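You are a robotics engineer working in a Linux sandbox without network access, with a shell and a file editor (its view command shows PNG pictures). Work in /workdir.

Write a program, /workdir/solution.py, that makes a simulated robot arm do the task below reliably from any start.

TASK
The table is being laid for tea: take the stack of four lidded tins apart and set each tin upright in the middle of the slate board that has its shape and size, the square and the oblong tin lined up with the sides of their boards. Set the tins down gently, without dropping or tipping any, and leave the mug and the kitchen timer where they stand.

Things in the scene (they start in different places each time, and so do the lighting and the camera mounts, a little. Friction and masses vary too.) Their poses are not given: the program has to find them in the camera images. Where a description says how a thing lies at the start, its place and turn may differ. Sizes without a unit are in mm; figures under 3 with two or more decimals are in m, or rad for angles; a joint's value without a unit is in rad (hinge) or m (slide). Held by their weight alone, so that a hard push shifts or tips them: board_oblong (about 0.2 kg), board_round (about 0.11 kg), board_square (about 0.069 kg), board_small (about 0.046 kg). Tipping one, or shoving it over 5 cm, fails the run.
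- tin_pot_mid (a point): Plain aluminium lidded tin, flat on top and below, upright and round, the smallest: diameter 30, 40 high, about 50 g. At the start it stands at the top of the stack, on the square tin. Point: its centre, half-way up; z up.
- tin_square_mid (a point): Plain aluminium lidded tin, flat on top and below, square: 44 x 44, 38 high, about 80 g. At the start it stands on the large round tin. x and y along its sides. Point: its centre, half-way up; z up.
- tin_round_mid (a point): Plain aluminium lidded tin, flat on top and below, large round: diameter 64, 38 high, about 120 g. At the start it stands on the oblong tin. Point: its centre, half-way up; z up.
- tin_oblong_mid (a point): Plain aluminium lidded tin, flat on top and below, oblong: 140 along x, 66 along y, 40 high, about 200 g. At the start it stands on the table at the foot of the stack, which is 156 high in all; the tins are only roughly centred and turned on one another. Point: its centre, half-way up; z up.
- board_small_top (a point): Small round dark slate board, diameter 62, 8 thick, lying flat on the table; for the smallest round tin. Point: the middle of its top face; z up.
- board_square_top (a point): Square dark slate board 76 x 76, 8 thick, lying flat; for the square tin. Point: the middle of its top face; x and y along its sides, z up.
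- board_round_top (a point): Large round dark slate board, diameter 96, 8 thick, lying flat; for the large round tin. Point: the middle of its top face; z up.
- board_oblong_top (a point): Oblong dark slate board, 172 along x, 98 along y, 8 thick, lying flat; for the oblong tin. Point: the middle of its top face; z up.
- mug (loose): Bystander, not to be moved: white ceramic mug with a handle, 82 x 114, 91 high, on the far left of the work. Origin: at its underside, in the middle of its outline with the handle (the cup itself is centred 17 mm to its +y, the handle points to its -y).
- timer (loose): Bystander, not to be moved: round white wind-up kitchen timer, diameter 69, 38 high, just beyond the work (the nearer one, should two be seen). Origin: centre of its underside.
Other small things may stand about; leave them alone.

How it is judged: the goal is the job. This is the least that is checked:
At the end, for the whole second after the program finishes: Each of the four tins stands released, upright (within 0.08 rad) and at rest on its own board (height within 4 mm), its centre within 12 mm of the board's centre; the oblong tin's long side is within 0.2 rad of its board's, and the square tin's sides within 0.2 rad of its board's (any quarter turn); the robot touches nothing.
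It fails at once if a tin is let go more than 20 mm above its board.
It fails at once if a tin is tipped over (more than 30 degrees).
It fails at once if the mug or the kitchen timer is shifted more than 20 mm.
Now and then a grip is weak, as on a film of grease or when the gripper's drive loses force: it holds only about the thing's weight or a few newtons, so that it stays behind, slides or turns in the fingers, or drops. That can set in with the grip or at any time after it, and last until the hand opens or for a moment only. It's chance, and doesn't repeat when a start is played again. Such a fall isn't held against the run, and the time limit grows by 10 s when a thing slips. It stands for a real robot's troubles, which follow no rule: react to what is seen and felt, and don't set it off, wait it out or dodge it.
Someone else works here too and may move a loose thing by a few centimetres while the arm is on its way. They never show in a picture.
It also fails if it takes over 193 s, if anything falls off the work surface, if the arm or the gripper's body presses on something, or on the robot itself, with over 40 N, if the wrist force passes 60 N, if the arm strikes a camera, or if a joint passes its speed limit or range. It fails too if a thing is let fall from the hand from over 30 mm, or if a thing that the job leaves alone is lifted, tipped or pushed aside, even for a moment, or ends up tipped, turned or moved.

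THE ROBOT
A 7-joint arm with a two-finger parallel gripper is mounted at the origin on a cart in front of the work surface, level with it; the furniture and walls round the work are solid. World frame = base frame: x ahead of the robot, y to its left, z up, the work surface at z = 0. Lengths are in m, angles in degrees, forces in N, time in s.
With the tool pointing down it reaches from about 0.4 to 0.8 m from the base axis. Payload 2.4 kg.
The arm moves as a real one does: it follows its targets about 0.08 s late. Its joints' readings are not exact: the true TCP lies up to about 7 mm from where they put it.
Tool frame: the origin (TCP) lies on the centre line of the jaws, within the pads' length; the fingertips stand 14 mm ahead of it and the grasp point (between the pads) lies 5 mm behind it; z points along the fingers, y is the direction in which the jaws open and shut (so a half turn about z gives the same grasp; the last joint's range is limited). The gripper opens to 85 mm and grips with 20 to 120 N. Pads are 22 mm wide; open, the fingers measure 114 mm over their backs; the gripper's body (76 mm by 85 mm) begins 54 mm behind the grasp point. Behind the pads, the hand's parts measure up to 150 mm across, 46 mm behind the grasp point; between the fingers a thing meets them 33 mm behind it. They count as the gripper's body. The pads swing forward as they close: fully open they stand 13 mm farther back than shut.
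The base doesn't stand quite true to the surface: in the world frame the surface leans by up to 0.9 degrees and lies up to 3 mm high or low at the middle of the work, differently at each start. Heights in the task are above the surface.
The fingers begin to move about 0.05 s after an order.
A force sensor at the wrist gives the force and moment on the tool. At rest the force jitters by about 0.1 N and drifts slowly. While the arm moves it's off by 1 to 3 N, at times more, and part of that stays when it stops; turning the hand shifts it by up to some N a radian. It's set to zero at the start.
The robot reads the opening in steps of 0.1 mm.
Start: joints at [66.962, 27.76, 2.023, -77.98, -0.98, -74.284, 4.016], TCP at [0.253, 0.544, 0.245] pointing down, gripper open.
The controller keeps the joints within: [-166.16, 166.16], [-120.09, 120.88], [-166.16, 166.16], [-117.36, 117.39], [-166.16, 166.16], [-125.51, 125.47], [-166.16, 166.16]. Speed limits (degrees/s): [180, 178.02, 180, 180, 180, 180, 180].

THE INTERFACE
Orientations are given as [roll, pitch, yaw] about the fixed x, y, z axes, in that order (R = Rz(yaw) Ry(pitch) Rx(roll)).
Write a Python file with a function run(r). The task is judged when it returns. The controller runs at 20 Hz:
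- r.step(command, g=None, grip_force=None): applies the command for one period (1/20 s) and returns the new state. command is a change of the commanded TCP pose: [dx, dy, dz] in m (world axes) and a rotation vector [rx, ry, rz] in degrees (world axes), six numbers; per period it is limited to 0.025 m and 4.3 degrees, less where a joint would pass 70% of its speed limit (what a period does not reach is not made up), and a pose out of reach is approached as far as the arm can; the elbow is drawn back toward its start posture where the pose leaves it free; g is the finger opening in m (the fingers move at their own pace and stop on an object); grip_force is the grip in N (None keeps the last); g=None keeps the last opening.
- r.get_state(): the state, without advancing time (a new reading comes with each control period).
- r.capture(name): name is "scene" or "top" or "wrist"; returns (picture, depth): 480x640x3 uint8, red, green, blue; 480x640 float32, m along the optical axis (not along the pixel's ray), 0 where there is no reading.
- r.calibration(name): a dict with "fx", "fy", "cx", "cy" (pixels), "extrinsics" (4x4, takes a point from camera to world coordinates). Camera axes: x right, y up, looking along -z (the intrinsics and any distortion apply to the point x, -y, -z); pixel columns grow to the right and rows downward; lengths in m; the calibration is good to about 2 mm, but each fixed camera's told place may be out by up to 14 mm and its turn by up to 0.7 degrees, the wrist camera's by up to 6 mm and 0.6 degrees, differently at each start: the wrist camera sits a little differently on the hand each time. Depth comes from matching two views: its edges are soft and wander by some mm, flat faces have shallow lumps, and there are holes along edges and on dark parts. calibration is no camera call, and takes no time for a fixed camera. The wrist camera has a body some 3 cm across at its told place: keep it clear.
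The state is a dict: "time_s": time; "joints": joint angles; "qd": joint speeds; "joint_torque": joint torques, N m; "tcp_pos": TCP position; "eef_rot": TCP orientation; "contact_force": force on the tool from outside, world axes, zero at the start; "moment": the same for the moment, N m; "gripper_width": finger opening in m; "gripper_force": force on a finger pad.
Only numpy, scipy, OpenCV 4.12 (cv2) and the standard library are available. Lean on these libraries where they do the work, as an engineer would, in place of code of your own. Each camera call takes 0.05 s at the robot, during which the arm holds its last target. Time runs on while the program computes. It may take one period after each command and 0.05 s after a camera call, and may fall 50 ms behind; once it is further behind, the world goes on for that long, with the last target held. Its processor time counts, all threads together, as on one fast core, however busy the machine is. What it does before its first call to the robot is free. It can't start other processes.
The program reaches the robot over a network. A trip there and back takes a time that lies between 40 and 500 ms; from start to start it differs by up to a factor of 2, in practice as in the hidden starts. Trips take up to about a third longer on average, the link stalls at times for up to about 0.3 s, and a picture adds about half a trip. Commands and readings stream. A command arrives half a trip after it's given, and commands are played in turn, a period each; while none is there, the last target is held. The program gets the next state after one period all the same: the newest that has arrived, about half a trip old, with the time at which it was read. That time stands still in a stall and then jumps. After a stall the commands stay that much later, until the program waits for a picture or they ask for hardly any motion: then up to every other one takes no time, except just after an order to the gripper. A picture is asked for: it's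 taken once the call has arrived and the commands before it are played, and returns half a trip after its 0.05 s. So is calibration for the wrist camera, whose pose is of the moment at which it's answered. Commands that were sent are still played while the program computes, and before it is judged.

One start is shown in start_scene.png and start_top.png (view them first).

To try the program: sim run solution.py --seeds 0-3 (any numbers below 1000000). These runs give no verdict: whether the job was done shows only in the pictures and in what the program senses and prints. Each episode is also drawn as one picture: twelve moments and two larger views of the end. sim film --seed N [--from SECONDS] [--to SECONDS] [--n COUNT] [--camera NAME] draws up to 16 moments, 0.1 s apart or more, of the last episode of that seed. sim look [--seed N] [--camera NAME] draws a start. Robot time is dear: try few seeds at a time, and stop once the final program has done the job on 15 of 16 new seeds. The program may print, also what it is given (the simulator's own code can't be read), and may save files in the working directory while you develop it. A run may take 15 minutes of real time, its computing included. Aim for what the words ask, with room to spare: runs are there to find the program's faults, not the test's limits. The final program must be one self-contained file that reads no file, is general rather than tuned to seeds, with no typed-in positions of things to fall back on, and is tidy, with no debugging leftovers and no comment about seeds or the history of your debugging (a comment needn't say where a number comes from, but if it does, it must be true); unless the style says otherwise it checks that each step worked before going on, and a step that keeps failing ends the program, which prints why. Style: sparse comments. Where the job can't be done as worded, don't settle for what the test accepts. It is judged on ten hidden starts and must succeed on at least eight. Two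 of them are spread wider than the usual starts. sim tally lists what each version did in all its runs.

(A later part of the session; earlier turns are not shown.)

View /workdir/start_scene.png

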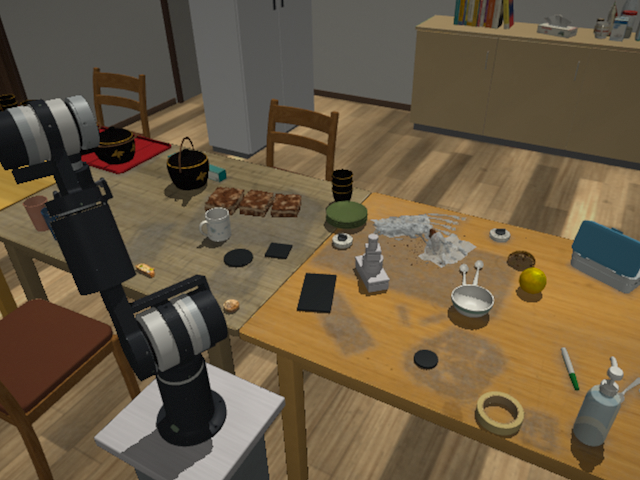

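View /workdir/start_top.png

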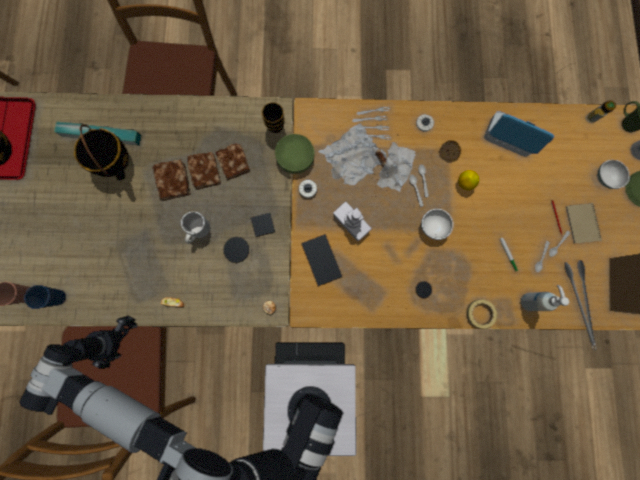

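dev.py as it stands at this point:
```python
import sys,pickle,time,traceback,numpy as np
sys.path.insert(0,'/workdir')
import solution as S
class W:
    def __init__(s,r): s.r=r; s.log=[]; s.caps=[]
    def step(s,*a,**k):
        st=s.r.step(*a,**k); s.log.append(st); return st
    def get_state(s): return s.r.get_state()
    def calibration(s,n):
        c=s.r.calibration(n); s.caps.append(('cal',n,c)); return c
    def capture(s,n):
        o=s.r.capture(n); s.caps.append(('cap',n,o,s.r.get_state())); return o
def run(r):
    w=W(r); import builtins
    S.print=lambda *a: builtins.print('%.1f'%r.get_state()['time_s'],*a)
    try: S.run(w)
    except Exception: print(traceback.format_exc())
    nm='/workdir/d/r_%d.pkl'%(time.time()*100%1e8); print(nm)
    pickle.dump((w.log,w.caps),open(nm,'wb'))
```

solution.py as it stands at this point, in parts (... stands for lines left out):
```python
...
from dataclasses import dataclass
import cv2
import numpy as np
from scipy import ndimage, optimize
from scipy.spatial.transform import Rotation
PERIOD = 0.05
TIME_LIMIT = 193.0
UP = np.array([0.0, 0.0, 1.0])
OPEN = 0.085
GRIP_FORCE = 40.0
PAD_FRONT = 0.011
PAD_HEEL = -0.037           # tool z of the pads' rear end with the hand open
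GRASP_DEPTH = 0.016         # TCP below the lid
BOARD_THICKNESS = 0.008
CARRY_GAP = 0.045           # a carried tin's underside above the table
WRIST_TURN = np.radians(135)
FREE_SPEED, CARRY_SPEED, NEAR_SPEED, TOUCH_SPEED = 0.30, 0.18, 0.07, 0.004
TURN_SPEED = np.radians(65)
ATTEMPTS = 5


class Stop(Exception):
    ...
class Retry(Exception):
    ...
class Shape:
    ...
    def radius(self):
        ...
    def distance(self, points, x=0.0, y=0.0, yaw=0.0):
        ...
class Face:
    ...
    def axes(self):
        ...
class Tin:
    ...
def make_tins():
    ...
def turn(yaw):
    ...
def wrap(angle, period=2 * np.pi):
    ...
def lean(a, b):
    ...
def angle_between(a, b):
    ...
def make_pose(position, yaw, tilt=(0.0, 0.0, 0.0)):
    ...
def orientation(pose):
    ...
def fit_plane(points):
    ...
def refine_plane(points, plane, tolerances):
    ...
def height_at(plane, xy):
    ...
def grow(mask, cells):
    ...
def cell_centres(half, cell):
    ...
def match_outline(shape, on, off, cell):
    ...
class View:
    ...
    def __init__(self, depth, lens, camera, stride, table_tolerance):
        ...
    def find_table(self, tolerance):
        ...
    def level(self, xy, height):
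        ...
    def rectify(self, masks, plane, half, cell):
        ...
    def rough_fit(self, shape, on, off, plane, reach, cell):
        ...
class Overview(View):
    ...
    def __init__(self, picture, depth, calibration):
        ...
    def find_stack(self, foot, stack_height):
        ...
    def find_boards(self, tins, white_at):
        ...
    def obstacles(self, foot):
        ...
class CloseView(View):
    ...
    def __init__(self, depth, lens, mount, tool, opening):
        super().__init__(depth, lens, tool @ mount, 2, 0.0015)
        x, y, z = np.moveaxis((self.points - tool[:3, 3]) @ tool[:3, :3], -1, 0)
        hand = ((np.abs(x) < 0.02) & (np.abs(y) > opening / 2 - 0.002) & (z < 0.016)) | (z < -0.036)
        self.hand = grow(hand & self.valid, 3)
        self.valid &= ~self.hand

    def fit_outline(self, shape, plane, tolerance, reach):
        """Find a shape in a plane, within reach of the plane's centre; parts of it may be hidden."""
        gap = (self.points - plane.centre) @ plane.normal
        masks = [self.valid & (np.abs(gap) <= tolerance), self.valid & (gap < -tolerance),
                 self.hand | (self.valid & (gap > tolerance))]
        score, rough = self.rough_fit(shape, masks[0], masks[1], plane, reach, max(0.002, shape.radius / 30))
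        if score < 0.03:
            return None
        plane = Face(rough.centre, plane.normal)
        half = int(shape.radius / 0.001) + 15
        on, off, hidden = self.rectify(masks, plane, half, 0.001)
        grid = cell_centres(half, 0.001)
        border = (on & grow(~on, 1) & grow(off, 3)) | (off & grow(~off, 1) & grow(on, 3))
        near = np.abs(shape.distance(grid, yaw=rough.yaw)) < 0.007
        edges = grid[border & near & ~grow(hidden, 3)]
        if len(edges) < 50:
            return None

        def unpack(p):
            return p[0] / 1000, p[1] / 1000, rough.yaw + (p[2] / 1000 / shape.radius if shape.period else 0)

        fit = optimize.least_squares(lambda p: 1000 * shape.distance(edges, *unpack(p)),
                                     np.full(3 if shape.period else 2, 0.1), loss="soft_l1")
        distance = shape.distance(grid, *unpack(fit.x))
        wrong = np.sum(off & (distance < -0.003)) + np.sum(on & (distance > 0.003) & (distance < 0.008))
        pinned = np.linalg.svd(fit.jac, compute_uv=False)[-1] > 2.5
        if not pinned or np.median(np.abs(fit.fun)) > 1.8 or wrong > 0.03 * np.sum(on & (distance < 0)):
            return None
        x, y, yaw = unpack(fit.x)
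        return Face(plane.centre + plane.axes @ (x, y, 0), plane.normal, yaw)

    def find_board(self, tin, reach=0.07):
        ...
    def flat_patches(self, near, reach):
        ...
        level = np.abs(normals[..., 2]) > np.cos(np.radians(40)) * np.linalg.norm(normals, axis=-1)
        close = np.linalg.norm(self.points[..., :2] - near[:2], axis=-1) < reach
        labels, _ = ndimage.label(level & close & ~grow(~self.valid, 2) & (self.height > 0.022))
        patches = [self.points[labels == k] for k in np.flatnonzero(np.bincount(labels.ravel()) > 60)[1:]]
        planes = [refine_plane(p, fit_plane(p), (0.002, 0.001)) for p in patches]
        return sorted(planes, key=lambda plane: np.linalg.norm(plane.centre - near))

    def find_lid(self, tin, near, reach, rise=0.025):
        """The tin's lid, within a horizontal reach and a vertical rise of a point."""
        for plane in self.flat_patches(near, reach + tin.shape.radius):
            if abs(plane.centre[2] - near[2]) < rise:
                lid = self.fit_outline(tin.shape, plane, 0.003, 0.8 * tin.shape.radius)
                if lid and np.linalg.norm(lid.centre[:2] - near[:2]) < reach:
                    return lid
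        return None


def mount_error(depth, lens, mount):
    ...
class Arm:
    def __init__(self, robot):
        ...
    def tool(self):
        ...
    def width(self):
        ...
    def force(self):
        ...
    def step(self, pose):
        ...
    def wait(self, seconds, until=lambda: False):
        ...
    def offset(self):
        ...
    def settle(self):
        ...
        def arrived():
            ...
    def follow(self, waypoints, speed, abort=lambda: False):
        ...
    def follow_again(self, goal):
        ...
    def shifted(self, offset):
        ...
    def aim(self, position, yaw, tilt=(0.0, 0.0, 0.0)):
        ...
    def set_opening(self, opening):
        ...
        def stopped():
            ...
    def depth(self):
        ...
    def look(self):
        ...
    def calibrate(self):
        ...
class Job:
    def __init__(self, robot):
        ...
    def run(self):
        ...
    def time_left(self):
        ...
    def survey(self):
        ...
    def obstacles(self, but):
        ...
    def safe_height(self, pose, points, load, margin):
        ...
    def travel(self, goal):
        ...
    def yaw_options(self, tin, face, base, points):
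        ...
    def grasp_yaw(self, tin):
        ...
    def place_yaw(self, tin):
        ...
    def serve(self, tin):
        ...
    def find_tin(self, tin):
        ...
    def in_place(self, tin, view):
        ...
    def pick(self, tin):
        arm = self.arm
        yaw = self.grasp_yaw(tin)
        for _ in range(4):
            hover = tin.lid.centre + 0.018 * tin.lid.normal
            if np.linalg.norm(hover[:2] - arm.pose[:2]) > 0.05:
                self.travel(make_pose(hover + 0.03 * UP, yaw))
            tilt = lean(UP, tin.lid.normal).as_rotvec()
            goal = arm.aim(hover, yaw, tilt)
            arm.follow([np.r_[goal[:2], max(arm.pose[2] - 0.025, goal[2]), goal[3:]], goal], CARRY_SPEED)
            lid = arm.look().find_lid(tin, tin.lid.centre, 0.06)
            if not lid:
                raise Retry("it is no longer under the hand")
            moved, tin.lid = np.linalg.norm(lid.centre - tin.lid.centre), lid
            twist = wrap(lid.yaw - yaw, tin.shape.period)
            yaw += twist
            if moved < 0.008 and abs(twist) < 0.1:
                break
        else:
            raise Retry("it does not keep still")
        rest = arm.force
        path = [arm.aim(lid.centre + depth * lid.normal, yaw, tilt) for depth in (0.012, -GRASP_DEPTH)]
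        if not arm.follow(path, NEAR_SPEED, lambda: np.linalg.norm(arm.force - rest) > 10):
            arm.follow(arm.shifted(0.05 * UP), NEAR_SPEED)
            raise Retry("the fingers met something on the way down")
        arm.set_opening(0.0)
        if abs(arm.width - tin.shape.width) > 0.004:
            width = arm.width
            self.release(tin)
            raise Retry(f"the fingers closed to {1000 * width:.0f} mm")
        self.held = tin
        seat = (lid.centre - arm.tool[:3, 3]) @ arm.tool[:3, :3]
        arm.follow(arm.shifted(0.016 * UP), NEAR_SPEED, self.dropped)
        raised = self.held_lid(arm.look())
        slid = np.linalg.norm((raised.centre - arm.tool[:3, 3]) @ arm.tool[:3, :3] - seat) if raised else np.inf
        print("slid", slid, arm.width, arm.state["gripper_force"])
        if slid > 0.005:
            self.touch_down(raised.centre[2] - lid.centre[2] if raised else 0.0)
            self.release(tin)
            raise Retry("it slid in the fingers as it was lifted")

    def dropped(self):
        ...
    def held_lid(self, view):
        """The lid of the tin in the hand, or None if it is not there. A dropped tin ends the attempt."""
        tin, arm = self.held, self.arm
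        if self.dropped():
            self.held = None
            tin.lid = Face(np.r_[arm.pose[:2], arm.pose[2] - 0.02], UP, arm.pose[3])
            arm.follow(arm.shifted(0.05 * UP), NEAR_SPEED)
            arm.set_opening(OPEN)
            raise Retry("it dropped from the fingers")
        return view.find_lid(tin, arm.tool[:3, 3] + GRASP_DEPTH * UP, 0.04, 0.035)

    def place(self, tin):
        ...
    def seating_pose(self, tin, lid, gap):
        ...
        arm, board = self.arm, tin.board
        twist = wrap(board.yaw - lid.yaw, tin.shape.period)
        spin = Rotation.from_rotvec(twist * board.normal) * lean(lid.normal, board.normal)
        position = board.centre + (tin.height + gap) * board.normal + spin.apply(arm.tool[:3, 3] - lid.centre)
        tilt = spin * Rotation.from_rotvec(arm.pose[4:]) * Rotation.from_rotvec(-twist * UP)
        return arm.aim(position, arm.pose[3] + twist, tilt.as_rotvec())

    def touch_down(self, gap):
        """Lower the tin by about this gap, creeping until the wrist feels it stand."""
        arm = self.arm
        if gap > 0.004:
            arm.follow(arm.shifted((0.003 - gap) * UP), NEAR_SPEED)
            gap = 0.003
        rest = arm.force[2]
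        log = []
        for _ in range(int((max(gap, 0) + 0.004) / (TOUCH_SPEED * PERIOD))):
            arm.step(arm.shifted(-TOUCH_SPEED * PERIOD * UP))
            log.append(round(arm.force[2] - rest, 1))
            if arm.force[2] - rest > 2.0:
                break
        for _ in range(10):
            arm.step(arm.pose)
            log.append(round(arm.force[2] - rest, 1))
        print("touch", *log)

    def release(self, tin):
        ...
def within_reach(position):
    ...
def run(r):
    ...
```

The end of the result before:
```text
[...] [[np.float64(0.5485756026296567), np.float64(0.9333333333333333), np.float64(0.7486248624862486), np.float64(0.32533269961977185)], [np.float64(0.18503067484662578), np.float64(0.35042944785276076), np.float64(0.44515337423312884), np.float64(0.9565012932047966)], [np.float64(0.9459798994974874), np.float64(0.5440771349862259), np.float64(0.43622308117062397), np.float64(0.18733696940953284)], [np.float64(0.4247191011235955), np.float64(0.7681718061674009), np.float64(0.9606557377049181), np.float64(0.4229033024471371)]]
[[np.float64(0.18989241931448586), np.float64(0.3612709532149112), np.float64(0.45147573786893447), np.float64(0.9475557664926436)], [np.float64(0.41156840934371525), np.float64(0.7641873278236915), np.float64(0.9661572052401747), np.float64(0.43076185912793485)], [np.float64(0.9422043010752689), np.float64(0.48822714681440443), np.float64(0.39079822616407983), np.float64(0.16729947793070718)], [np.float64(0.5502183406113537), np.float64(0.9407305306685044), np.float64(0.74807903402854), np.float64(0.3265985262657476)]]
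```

```bash
cd /workdir; python3 - <<'E'
s=open('solution.py').read()
s=s.replace('''reach:
                    return lid
''','''reach:
                    if angle_between(lid.normal, self.table.normal) * tin.shape.radius < 0.0008:
                        lid.normal = self.table.normal      # a lean this slight is depth noise
                    return lid
''')
open('solution.py','w').write(s)
E
sim run dev.py --seeds 0-1
```

```text
seed 0: ran (53.52 s, 0.35 s of it while the program computed)
  peaks (forces smoothed over 0.04 s; joint_speed as a share of its limit): {'wrist_N': 4.76, 'joint_speed': 0.19}
  printed:
    12.7 slid inf 0.028911999999999997 39.84827935695648
    14.2 touch 0.1 0.0 0.1 0.0 0.0 0.0 -0.1 0.2 0.1 0.1 -0.1 -0.0 -0.0 0.2 0.1 0.1 -0.0 0.0 0.1 0.1 0.2 0.1 -0.0 0.2 0.3 0.1 0.2 0.1 0.1 0.1
    16.7 small tin: it slid in the fingers as it was lifted
    21.4 slid inf 0.028911999999999997 39.52239990234375
    22.9 touch 0.1 -0.2 -0.1 -0.1 -0.1 -0.2 -0.2 -0.0 -0.0 0.2 0.2 0.2 0.1 0.3 0.0 -0.0 -0.1 0.1 0.0 0.1 0.0 0.1 0.1 0.1 0.2 0.0 0.0 0.0 0.1 0.1
    25.5 small tin: it slid in the fingers as it was lifted
    30.6 slid inf 0.028911999999999997 39.52464938163757
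    32.1 touch 0.1 0.1 0.1 0.1 0.2 0.3 0.2 0.0 0.1 0.1 0.1 0.2 -0.0 0.2 0.0 0.2 0.2 0.3 0.1 0.2 0.2 0.3 0.2 0.3 0.3 0.3 0.3 0.0 0.1 0.2
    34.5 small tin: it slid in the fingers as it was lifted
    39.1 slid inf 0.028911999999999997 39.5022976398468
    40.6 touch -0.0 0.0 -0.1 0.1 0.1 0.2 0.2 0.1 0.1 0.2 0.4 0.3 0.3 0.1 0.2 0.3 0.1 0.0 0.1 0.1 0.3 0.2 0.3 0.0 0.2 0.2 0.2 0.2 0.3 0.3
    43.0 small tin: it slid in the fingers as it was lifted
    47.8 slid inf 0.028911999999999997 39.62513029575348
    49.3 touch 0.0 -0.0 0.1 0.1 0.2 -0.1 0.1 0.1 0.0 0.2 0.1 0.1 0.2 0.3 0.2 0.1 0.2 0.2 0.2 0.2 0.3 0.2 0.2 0.3 0.2 0.2 0.2 0.3 0.3 0.3
    51.7 small tin: it slid in the fingers as it was lifted
    52.1 stopped: the small tin failed 5 times: it slid in the fingers as it was lifted
    /workdir/d/r_21456376.pkl
seed 1: ran (51.29 s, 0.32 s of it while the program computed)
  peaks (forces smoothed over 0.04 s; joint_speed as a share of its limit): {'wrist_N': 4.82, 'joint_speed': 0.19}
  printed:
    11.5 slid inf 0.028911999999999997 39.43727195262909
    13.0 touch 0.0 -0.0 -0.0 0.1 -0.1 0.0 -0.1 0.1 0.1 -0.0 0.1 0.2 -0.0 0.0 0.1 -0.1 0.1 0.1 0.3 0.3 0.4 0.3 0.3 0.4 0.3 0.3 0.3 0.2 0.4 0.3
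    16.5 small tin: it slid in the fingers as it was lifted
    20.9 slid inf 0.028911999999999997 39.43770468235016
    22.4 touch 0.1 0.0 0.1 0.1 0.1 -0.0 0.0 -0.1 0.1 0.1 0.1 0.2 -0.0 0.1 0.1 0.2 0.3 0.2 0.3 0.3 0.3 0.1 0.1 0.1 0.1 0.1 0.2 0.1 0.2 0.2
    24.8 small tin: it slid in the fingers as it was lifted
    29.1 slid inf 0.028911999999999997 39.43728983402252
    30.6 touch 0.0 0.1 0.0 0.0 0.0 0.1 0.0 0.0 0.1 0.2 0.1 0.1 0.2 0.2 0.1 0.1 0.1 0.1 0.0 0.4 0.1 0.2 0.2 0.2 0.2 0.2 0.2 0.2 0.2 0.2
    33.0 small tin: it slid in the fingers as it was lifted
    37.4 slid inf 0.028911999999999997 39.43696975708008
    38.9 touch -0.0 0.1 -0.0 0.0 0.0 -0.1 -0.2 -0.2 -0.0 -0.1 0.0 0.2 -0.1 -0.2 0.2 0.1 -0.0 -0.1 0.0 0.2 0.1 0.1 0.1 0.0 -0.0 0.1 0.0 0.2 0.1 0.1
    41.3 small tin: it slid in the fingers as it was lifted
    45.7 slid inf 0.028911999999999997 39.43668007850647
    47.2 touch 0.1 -0.0 0.1 0.1 0.0 0.1 -0.0 0.1 -0.0 0.2 0.0 0.2 0.0 -0.0 0.0 0.5 0.3 0.2 0.1 0.1 0.0 0.1 0.2 0.2 0.1 0.3 0.2 0.3 0.2 0.2
    49.5 small tin: it slid in the fingers as it was lifted
    49.8 stopped: the small tin failed 5 times: it slid in the fingers as it was lifted
    /workdir/d/r_21456290.pkl
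seed 0 drawn, picture: /workdir/pics/film_6_0.png
seed 1 drawn, picture: /workdir/pics/film_6_1.png
2 run
```

```bash
cd /workdir; cat > rp.py <<'E'
import pickle,sys,numpy as np,cv2,solution as S
from scipy.spatial.transform import Rotation as Ro
np.set_printoptions(precision=4,suppress=True,linewidth=160)
def tool(s):
    t=np.eye(4);t[:3,:3]=Ro.from_euler('xyz',s['eef_rot'],degrees=True).as_matrix();t[:3,3]=s['tcp_pos'];return t
def load(f):
    log,caps=pickle.load(open(f,'rb')); lens=caps[0][2]; W=[c for c in caps if c[:2]==('cap','wrist')]
    m=np.linalg.inv(tool(W[0][3]))@lens['extrinsics']; m[:3,3]-=S.mount_error(W[0][2][1],lens,m)
    return log,[(c[2][0],c[2][1],c[3]) for c in W[1:]],lens,m
def view(w,lens,m): return S.CloseView(w[1],lens,m,tool(w[2]),w[2]['gripper_width'])
if __name__=='__main__':
    log,W,lens,m=load(sys.argv[1]); a,b=float(sys.argv[2]),float(sys.argv[3]); out=[]
    for i,w in enumerate(W):
        if a<=w[2]['time_s']<=b:
            im=cv2.resize(w[0][...,::-1],(480,360))
            try:
                v=view(w,lens,m); h=cv2.applyColorMap(np.clip((v.height+.01)/.18*255,0,255).astype(np.uint8),cv2.COLORMAP_TURBO);h[~v.valid]=0;h[v.hand]=128
            except S.Stop: h=im*0
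            cv2.putText(im,'%d t=%.1f'%(i,w[2]['time_s']),(5,20),0,.7,(0,0,255),2); out.append(np.hstack([im,cv2.resize(h,(480,360),interpolation=0)]))
    if len(out)%2: out.append(out[0]*0)
    cv2.imwrite('a.png',np.vstack([np.hstack(out[i:i+2]) for i in range(0,len(out),2)]))
E
python3 rp.py d/r_21456376.pkl 0 14
```

View /workdir/a.png

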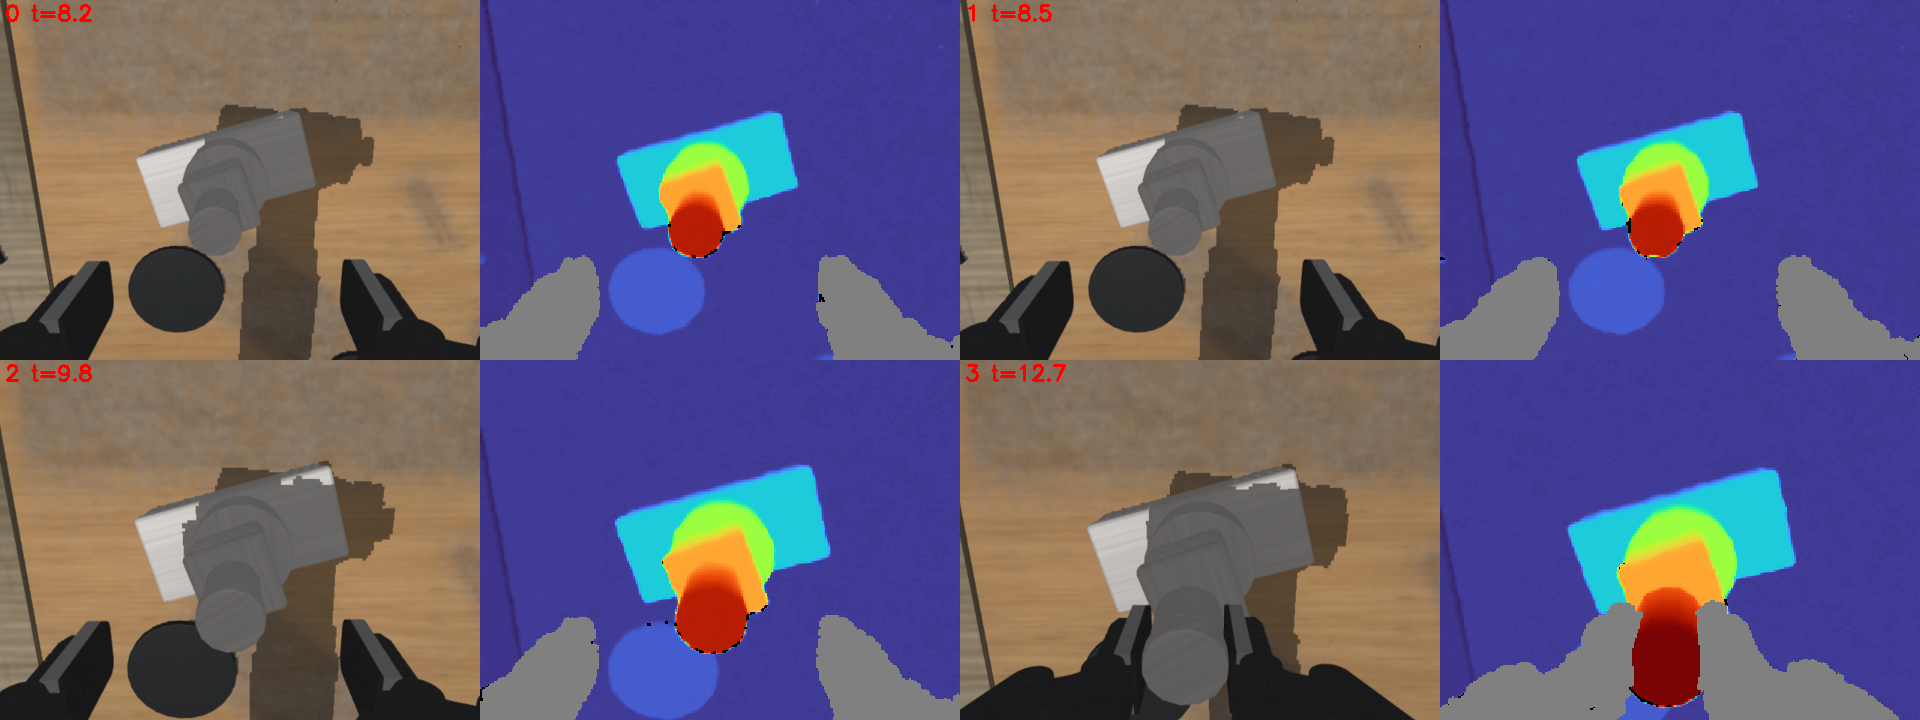

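```bash
cd /workdir; cat > t3.py <<'E'
from rp import *
import sys
def tr(f,e,a):
    if f.f_code.co_name!='fit_outline': return None
    def loc(f,e,a):
        if e=='return':
            L=f.f_locals; print('  fit',f.f_lineno,L['plane'].centre,L['plane'].normal,'score',round(L['score'],2),'edges',len(L.get('edges',[])),*( ('wrong',L['wrong'],np.sum(L['on']&(L['distance']<0)),'sv',np.linalg.svd(L['fit'].jac,compute_uv=False),'med',np.median(abs(L['fit'].fun))) if 'wrong' in L else ()))
        return loc
    return loc
if __name__=='__main__':
  for f in ('d/r_21456376.pkl','d/r_21456290.pkl'):
    log,W,lens,m=load(f); T=S.make_tins()
    for w in W[2:4]:
        v=view(w,lens,m); sys.settrace(tr); print(v.find_lid(T[0],w[2]['tcp_pos']+(0,0,.016),.04,.035),w[2]['tcp_pos']); sys.settrace(None)
E
python3 t3.py
```

```text
  fit 318 [ 0.6064 -0.0924  0.1572] [ 0.0046 -0.0192  0.9998] score 1.0 edges 174 wrong 0 669 sv [7.4217 7.0068] med 0.6507430174813918
Face(centre=array([ 0.6076, -0.0923,  0.1572]), normal=array([ 0.0052, -0.0221,  0.9997]), yaw=np.float64(0.0)) [ 0.6073 -0.0919  0.1747]
  fit 316 [ 0.6087 -0.0926  0.173 ] [ 0.0106 -0.0286  0.9995] score 0.9 edges 63 wrong 0 579 sv [6.0589 2.0548] med 0.5497532680329847
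None [ 0.6077 -0.0921  0.158 ]
  fit 318 [0.4295 0.05   0.1575] [ 0.0207 -0.0056  0.9998] score 1.0 edges 180 wrong 0 669 sv [7.5328 7.1572] med 0.6658227818961658
Face(centre=array([0.4308, 0.0497, 0.1575]), normal=array([0.0194, 0.0008, 0.9998]), yaw=np.float64(0.0)) [0.4303 0.0505 0.1752]
  fit 316 [0.432  0.0497 0.1735] [ 0.0212 -0.0032  0.9998] score 0.88 edges 61 wrong 0 570 sv [5.7993 1.7916] med 0.5778859230255503
None [0.4307 0.0495 0.158 ]
```

```bash
cd /workdir; python3 - <<'E'
s=open('solution.py').read()
def R(a,b):
    global s
    assert a in s,a
    s=s.replace(a,b)
R('''tolerance, reach):
        """Find a shape in a plane, within reach of the plane's centre; parts of it may be hidden."""''','''tolerance, reach, contacts=()):
        """Find a partly hidden shape in a plane, near the plane's centre. Contacts are points
        known to lie on its outline."""''')
R('''        if len(edges) < 50:
            return None
''','''        if len(edges) < 30:
            return None
        if len(contacts):
            edges = np.vstack([edges, np.repeat((contacts - plane.centre) @ plane.axes[:, :2], 10, axis=0)])
''')
R("reach, rise=0.025):","reach, rise=0.025, contacts=()):")
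R("0.8 * tin.shape.radius)","0.8 * tin.shape.radius, contacts)")
R("        return view.find_lid(tin, arm.tool[:3, 3] + GRASP_DEPTH * UP, 0.04, 0.035)","""        middle = arm.tool[:3, 3] - GRASP_DEPTH * arm.tool[:3, 2]
        pads = middle + np.outer((-0.5, 0.5), tin.shape.width * arm.tool[:3, 1])
        return view.find_lid(tin, middle, 0.04, 0.035, pads)""")
R("            self.touch_down(raised.centre[2] - lid.centre[2] if raised else 0.0)","""            if raised:
                self.touch_down(raised.centre[2] - lid.centre[2])
            else:
                self.touch_down(0.0, LIFT + 0.004)""")
R("arm.shifted(0.016 * UP)","arm.shifted(LIFT * UP)")
R("BOARD_THICKNESS = 0.008\n","LIFT = 0.016                # the first lift, after which the grip is checked\nBOARD_THICKNESS = 0.008\n")
R("def touch_down(self, gap):","def touch_down(self, gap, doubt=0.004):")
R("max(gap, 0) + 0.004)","max(gap, 0) + doubt)")
open('solution.py','w').write(s)
from rp import *
log,W,_,_=load('d/r_21456376.pkl')
for s in log[:150:6]: print(round(s['time_s'],2),s['tcp_pos'],s['eef_rot'][2].round(1),s['contact_force'].round(1))
E
sim run dev.py --seeds 0-1
```

```text
1.13 [0.2531 0.5436 0.2443] 65.0 [0.  0.1 0. ]
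1.43 [0.2539 0.5415 0.244 ] 64.8 [-0.4  0.8 -0.1]
1.74 [0.2866 0.4836 0.2431] 59.0 [0.2 0.5 0.1]
2.04 [0.3305 0.4059 0.2415] 51.2 [ 1.   0.3 -0.2]
2.34 [0.3742 0.3284 0.2393] 43.4 [ 0.8  0.6 -0. ]
2.64 [0.4182 0.2501 0.2376] 35.4 [ 0.6 -0.3 -0.2]
2.94 [0.4615 0.1714 0.2349] 27.5 [ 1.5  0.2 -0.2]
3.24 [0.5057 0.0932 0.2327] 19.6 [ 1.4 -0.9  0.3]
3.54 [0.5497 0.0134 0.2307] 11.5 [ 1.6 -1.2 -1.3]
3.84 [ 0.5933 -0.0647  0.2286] 3.7 [ 2.1 -1.1  0.4]
4.12 [ 0.615  -0.1026  0.2267] -0.2 [ 1.6 -2.1 -0.1]
4.42 [ 0.6164 -0.0998  0.2272] 0.1 [ 1.1 -1.  -0.2]
4.74 [ 0.6163 -0.1007  0.227 ] 0.0 [ 1.1 -1.1 -0. ]
5.04 [ 0.6164 -0.1009  0.227 ] -0.0 [ 1.1 -1.2 -0.1]
5.33 [ 0.6164 -0.1009  0.227 ] -0.0 [ 1.2 -1.1  0. ]
5.62 [ 0.6164 -0.1009  0.227 ] -0.0 [ 1.2 -1.  -0. ]
5.94 [ 0.6163 -0.101   0.2267] -0.0 [ 1.3 -1.1 -0.1]
6.23 [ 0.6163 -0.1011  0.2264] -0.0 [ 1.2 -1.1  0. ]
6.53 [ 0.6162 -0.1012  0.2261] 0.0 [ 1.2 -1.1  0.1]
6.83 [ 0.6162 -0.1012  0.226 ] 0.0 [ 1.1 -0.9  0.1]
7.14 [ 0.6162 -0.1012  0.226 ] 0.0 [ 1.3 -1.   0.1]
7.43 [ 0.6162 -0.1012  0.226 ] 0.0 [ 1.3 -1.   0. ]
7.72 [ 0.6162 -0.1012  0.226 ] 0.0 [ 1.4 -1.   0.1]
8.74 [ 0.6162 -0.1012  0.226 ] 0.0 [ 1.2 -1.1  0.1]
9.03 [ 0.6119 -0.0969  0.2116] -0.0 [ 1.2 -1.6  1.7]
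seed 0: ran (87.1 s, 0.68 s of it while the program computed)
  peaks (forces smoothed over 0.04 s; joint_speed as a share of its limit): {'wrist_N': 18.79, 'joint_speed': 0.22}
  printed:
    12.8 slid 0.0005525087746405036 0.028911999999999997 39.828216433525085
    17.2 hover True True
    19.2 touch 0.2 0.3 0.3 0.4 0.3 0.3 0.0 0.0 0.1 0.3 0.3 0.3 0.1 0.4 0.3 0.2 1.1 6.5 8.9 10.9 13.0 16.7 18.3 19.3 19.4 19.4 19.4 19.5
    22.1 small tin: 0.6 mm from the middle of its board, turned 0.0 deg, height off by 0.4 mm
    29.4 slid inf 0.043368 41.785959005355835
    34.3 touch 0.1 0.2 0.0 0.0 0.0 0.1 0.1 0.2 0.0 0.0 0.1 0.2 0.2 0.2 0.3 0.3 0.3 0.3 0.1 -0.1 0.2 0.2 0.2 0.1 0.1 0.2 0.2 0.3 0.3 0.3 0.4 0.4 0.2 0.3 0.3 0.4 0.4 0.1 0.2 0.2 0.2 0.3 0.4 0.3 0.3 0.3 0.3 0.4 0.4 0.4 0.4 0.4 0.4 0.4 0.4 0.5 0.3 0.3 0.2 0.2 0.3 0.5 0.2 0.3 0.3 0.3 0.6 0.6 0.4 0.4 0.4 0.4 0.3 0.5 0.5 0.4 0.4 0.3 0.3 0.3 0.3 0.3 0.4 0.2 0.2 0.2 0.4 0.2 4.2 3.4 4.1 6.9 8.4 9.4 10.1 11.5 12.5 12.6 12.3
    36.7 square tin: it slid in the fingers as it was lifted
    41.3 slid inf 0.043887999999999996 2.551424838602543
    46.8 touch 0.1 0.0 0.3 0.3 0.4 0.4 0.2 0.3 0.2 0.4 0.3 0.4 0.3 0.2 0.2 0.4 0.4 0.4 0.4 0.5 0.4 0.5 0.5 0.3 0.4 0.4 0.5 0.5 0.5 0.4 0.4 0.5 0.4 0.5 0.4 0.5 0.5 0.5 0.6 0.5 0.4 0.4 0.4 0.3 0.5 0.4 0.5 0.6 0.4 0.6 0.5 0.5 0.5 0.5 0.5 0.5 0.5 0.5 0.4 0.4 0.5 0.3 0.5 0.4 0.3 0.4 0.6 0.4 0.4 0.4 0.5 0.4 0.4 0.2 0.5 0.4 0.5 0.4 0.5 0.4 0.4 0.5 0.5 0.3 0.4 0.4 0.4 0.5 0.5 0.5 0.5 0.4 0.4 0.4 0.4 0.4 0.6 0.5 0.6 0.5 0.3 0.4 0.4 0.3 0.3 0.6 0.4 0.4 0.5 0.5
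    49.2 square tin: it slid in the fingers as it was lifted
    53.9 slid inf 0.043887999999999996 2.7842384576797485
    59.4 touch 0.2 -0.0 0.1 0.6 0.6 0.5 0.6 0.8 0.6 0.3 0.5 0.3 0.5 0.7 0.5 0.7 0.5 0.5 0.6 0.5 0.4 0.5 0.5 0.5 0.5 0.4 0.4 0.5 0.5 0.6 0.6 0.6 0.5 0.4 0.5 0.6 0.6 0.5 0.4 0.5 0.4 0.5 0.5 0.5 0.4 0.5 0.5 0.3 0.3 0.6 0.6 0.5 0.6 0.6 0.6 0.5 0.7 0.7 0.6 0.6 0.8 0.7 0.7 0.6 0.4 0.4 0.5 0.5 0.6 0.5 0.6 0.5 0.7 0.6 0.3 0.5 0.4 0.5 0.7 0.6 0.5 0.4 0.5 0.5 0.5 0.6 0.6 0.7 0.7 0.7 0.7 0.6 0.6 0.6 0.6 0.5 0.6 0.6 0.6 0.4 0.5 0.5 0.6 0.5 0.5 0.4 0.4 0.1 0.1 0.1
    61.7 square tin: it slid in the fingers as it was lifted
    66.2 slid inf 0.043368 42.00896501541138
    71.1 touch -0.1 -0.1 -0.1 -0.0 -0.1 -0.1 -0.1 -0.0 -0.0 0.2 -0.1 -0.1 -0.2 0.0 -0.1 0.1 -0.1 -0.0 -0.1 0.1 0.3 0.2 0.2 0.1 0.2 0.2 0.1 0.2 0.1 0.1 0.1 0.1 0.2 0.2 0.3 0.3 0.1 0.2 0.1 0.2 0.1 0.1 0.1 -0.0 0.2 0.2 0.1 0.2 0.1 0.1 0.1 0.1 0.1 0.0 0.2 0.1 0.1 0.2 0.2 0.3 0.0 0.0 0.0 0.2 0.1 0.1 0.0 0.1 0.1 0.2 -0.0 -0.0 0.0 0.4 0.1 0.2 0.1 0.0 0.1 0.1 0.3 0.3 0.2 0.3 0.3 0.3 3.9 3.3 5.1 7.4 8.6 9.6 9.6 9.5 9.5 9.4 9.4
    73.4 square tin: it slid in the fingers as it was lifted
    77.8 slid inf 0.043368 41.75280690193176
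    82.9 touch 0.1 0.1 0.1 0.2 0.1 0.1 -0.0 0.0 0.1 0.2 0.2 0.1 0.2 0.2 0.3 0.1 0.1 0.1 0.1 0.2 0.2 0.2 0.2 0.2 0.2 0.1 0.2 0.2 0.2 0.2 0.3 0.2 0.2 0.2 0.2 0.1 0.2 0.3 0.3 0.3 0.2 0.0 -0.0 0.1 0.3 0.0 -0.0 0.2 0.2 0.3 0.2 0.1 0.2 0.2 0.2 0.1 0.1 0.1 0.2 0.2 0.2 0.1 0.1 0.2 0.2 0.1 0.2 0.2 0.2 0.1 0.1 0.2 0.3 0.2 0.2 0.3 0.3 0.4 0.2 0.3 0.1 0.3 0.3 0.1 0.1 0.1 0.2 0.2 0.3 0.1 3.0 3.4 3.5 7.4 8.4 9.4 10.5 11.5 12.4 14.0 14.7
    85.2 square tin: it slid in the fingers as it was lifted
    85.6 stopped: the square tin failed 5 times: it slid in the fingers as it was lifted
    /workdir/d/r_21470696.pkl
seed 1: ran (87.49 s, 0.46 s of it while the program computed)
  peaks (forces smoothed over 0.04 s; joint_speed as a share of its limit): {'wrist_N': 15.01, 'joint_speed': 0.33}
  printed:
    11.6 slid 0.0007127761719260371 0.028911999999999997 39.442784786224365
    18.8 hover True True
    20.8 touch 0.1 0.2 0.3 0.4 0.4 0.5 0.3 0.2 0.3 0.2 0.3 0.4 0.3 0.1 0.4 0.3 0.3 2.3 3.7 4.0 5.3 8.0 8.8 9.1 10.4 10.9 11.4 11.8
    23.4 small tin: 1.3 mm from the middle of its board, turned 0.0 deg, height off by 0.4 mm
    33.4 slid inf 0.043368 41.30098879337311
    38.1 touch -0.1 -0.2 -0.1 -0.2 -0.0 -0.0 -0.1 -0.3 -0.3 -0.1 -0.1 -0.2 -0.1 -0.2 -0.2 -0.1 -0.1 0.1 0.0 -0.1 -0.1 0.0 0.0 0.0 0.1 0.3 0.1 -0.0 0.0 0.0 -0.1 0.1 0.1 -0.1 0.1 0.1 -0.0 -0.1 -0.1 -0.1 0.1 0.2 0.1 -0.0 0.1 0.1 0.1 0.0 0.1 0.0 0.2 0.4 0.1 0.1 0.0 -0.1 0.0 0.0 0.1 0.1 0.1 0.2 0.0 -0.0 0.0 0.0 0.2 0.1 -0.1 -0.1 0.0 0.1 0.1 0.2 0.2 0.0 -0.0 0.1 0.0 0.1 0.0 0.1 0.1 0.1 0.0 3.9 6.9 8.1 11.9 14.1 14.8 14.8 14.8 14.7 14.8 14.8
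    40.4 square tin: it slid in the fingers as it was lifted
    44.7 slid inf 0.043368 41.73918306827545
    49.5 touch 0.0 0.1 0.0 0.1 -0.0 0.1 0.0 0.1 0.2 0.2 0.2 0.3 0.2 0.2 0.3 0.3 0.2 0.2 0.1 0.1 0.2 0.1 0.2 0.1 0.3 0.2 0.2 0.2 0.1 0.1 0.2 0.2 0.4 0.2 0.2 0.5 0.2 0.2 0.2 0.2 0.2 0.3 0.2 0.2 0.5 0.4 0.4 0.3 0.2 0.3 0.4 0.4 0.4 0.3 0.4 0.2 0.4 0.2 0.3 0.3 0.3 0.4 0.4 0.3 0.4 0.4 0.4 0.4 0.3 0.3 0.4 0.3 0.5 0.3 0.4 0.5 0.4 0.3 0.3 0.1 0.3 0.2 0.5 0.4 0.3 7.3 7.9 10.3 12.8 15.5 16.2 16.2 16.2 16.2 16.2 16.1
    51.7 square tin: it slid in the fingers as it was lifted
    55.9 slid inf 0.043368 42.31034338474274
    60.7 touch 0.1 0.1 0.0 0.0 0.0 0.2 -0.0 0.0 0.2 0.1 0.1 0.0 -0.1 -0.0 -0.1 -0.1 0.1 0.2 0.3 0.3 0.2 0.2 0.2 0.1 -0.0 -0.0 -0.0 -0.1 -0.0 0.2 0.2 0.2 0.2 0.2 0.2 0.3 0.1 0.2 0.3 0.2 0.3 0.1 0.5 0.3 0.1 0.1 0.0 0.0 0.4 0.1 0.2 0.1 0.2 0.3 0.2 0.1 0.1 0.1 -0.1 -0.0 0.1 0.1 -0.1 0.1 0.0 0.1 0.2 0.0 0.2 0.2 0.1 0.2 0.1 0.1 0.2 0.2 -0.0 -0.0 0.1 0.1 0.1 -0.0 0.0 -0.0 -0.1 6.9 7.4 8.5 12.7 14.5 15.7 15.8 15.8 15.7 15.7 15.8
    63.0 square tin: it slid in the fingers as it was lifted
    67.2 slid inf 0.043368 41.43199861049652
    72.0 touch 0.1 0.1 0.1 0.0 0.0 0.1 0.2 0.0 0.0 0.1 0.2 0.0 0.2 0.4 0.3 0.2 0.1 0.3 0.3 0.3 0.3 0.1 0.3 0.1 0.1 0.3 0.3 0.3 0.4 0.2 0.3 0.2 0.2 0.2 0.2 0.3 0.2 0.2 0.3 0.4 0.3 0.3 0.5 0.3 0.4 0.3 0.4 0.2 0.4 0.1 0.2 0.2 0.1 0.2 0.4 0.3 0.3 0.2 0.2 0.2 0.1 0.2 0.2 0.2 0.3 0.2 0.2 0.1 0.2 0.2 0.0 0.1 0.1 0.1 0.2 0.1 0.2 0.3 0.2 0.1 -0.0 0.1 0.2 0.1 0.1 4.8 7.1 9.1 11.7 14.6 15.2 15.1 15.1 15.2 15.1 15.1
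    74.5 square tin: it slid in the fingers as it was lifted
    78.7 slid inf 0.04368 18.590607047080994
    83.5 touch -0.1 -0.2 -0.1 -0.1 0.0 0.2 -0.0 -0.1 -0.0 -0.1 -0.1 -0.1 0.0 0.1 0.0 0.1 0.2 0.2 0.2 0.1 0.3 0.1 -0.1 0.0 0.1 0.2 0.3 0.2 0.3 0.1 0.1 0.2 0.1 0.1 0.1 0.1 0.1 0.1 0.2 0.0 0.0 0.1 0.2 -0.0 0.1 -0.0 0.1 0.2 0.2 0.1 0.2 0.2 0.3 0.2 0.2 -0.1 0.2 0.3 0.1 0.1 0.2 0.3 0.2 0.1 0.1 0.1 0.1 0.1 0.1 0.1 0.2 0.2 0.0 0.1 0.0 0.2 0.0 0.0 0.1 0.2 0.2 0.3 0.2 0.1 0.3 3.2 3.0 2.9 3.0 3.1 2.9 2.9 3.0 3.0 2.9 2.8
    85.7 square tin: it slid in the fingers as it was lifted
    86.0 stopped: the square tin failed 5 times: it slid in the fingers as it was lifted
    /workdir/d/r_21469886.pkl
seed 0 drawn, picture: /workdir/pics/film_8_0.png
seed 1 drawn, picture: /workdir/pics/film_8_1.png
2 run
```

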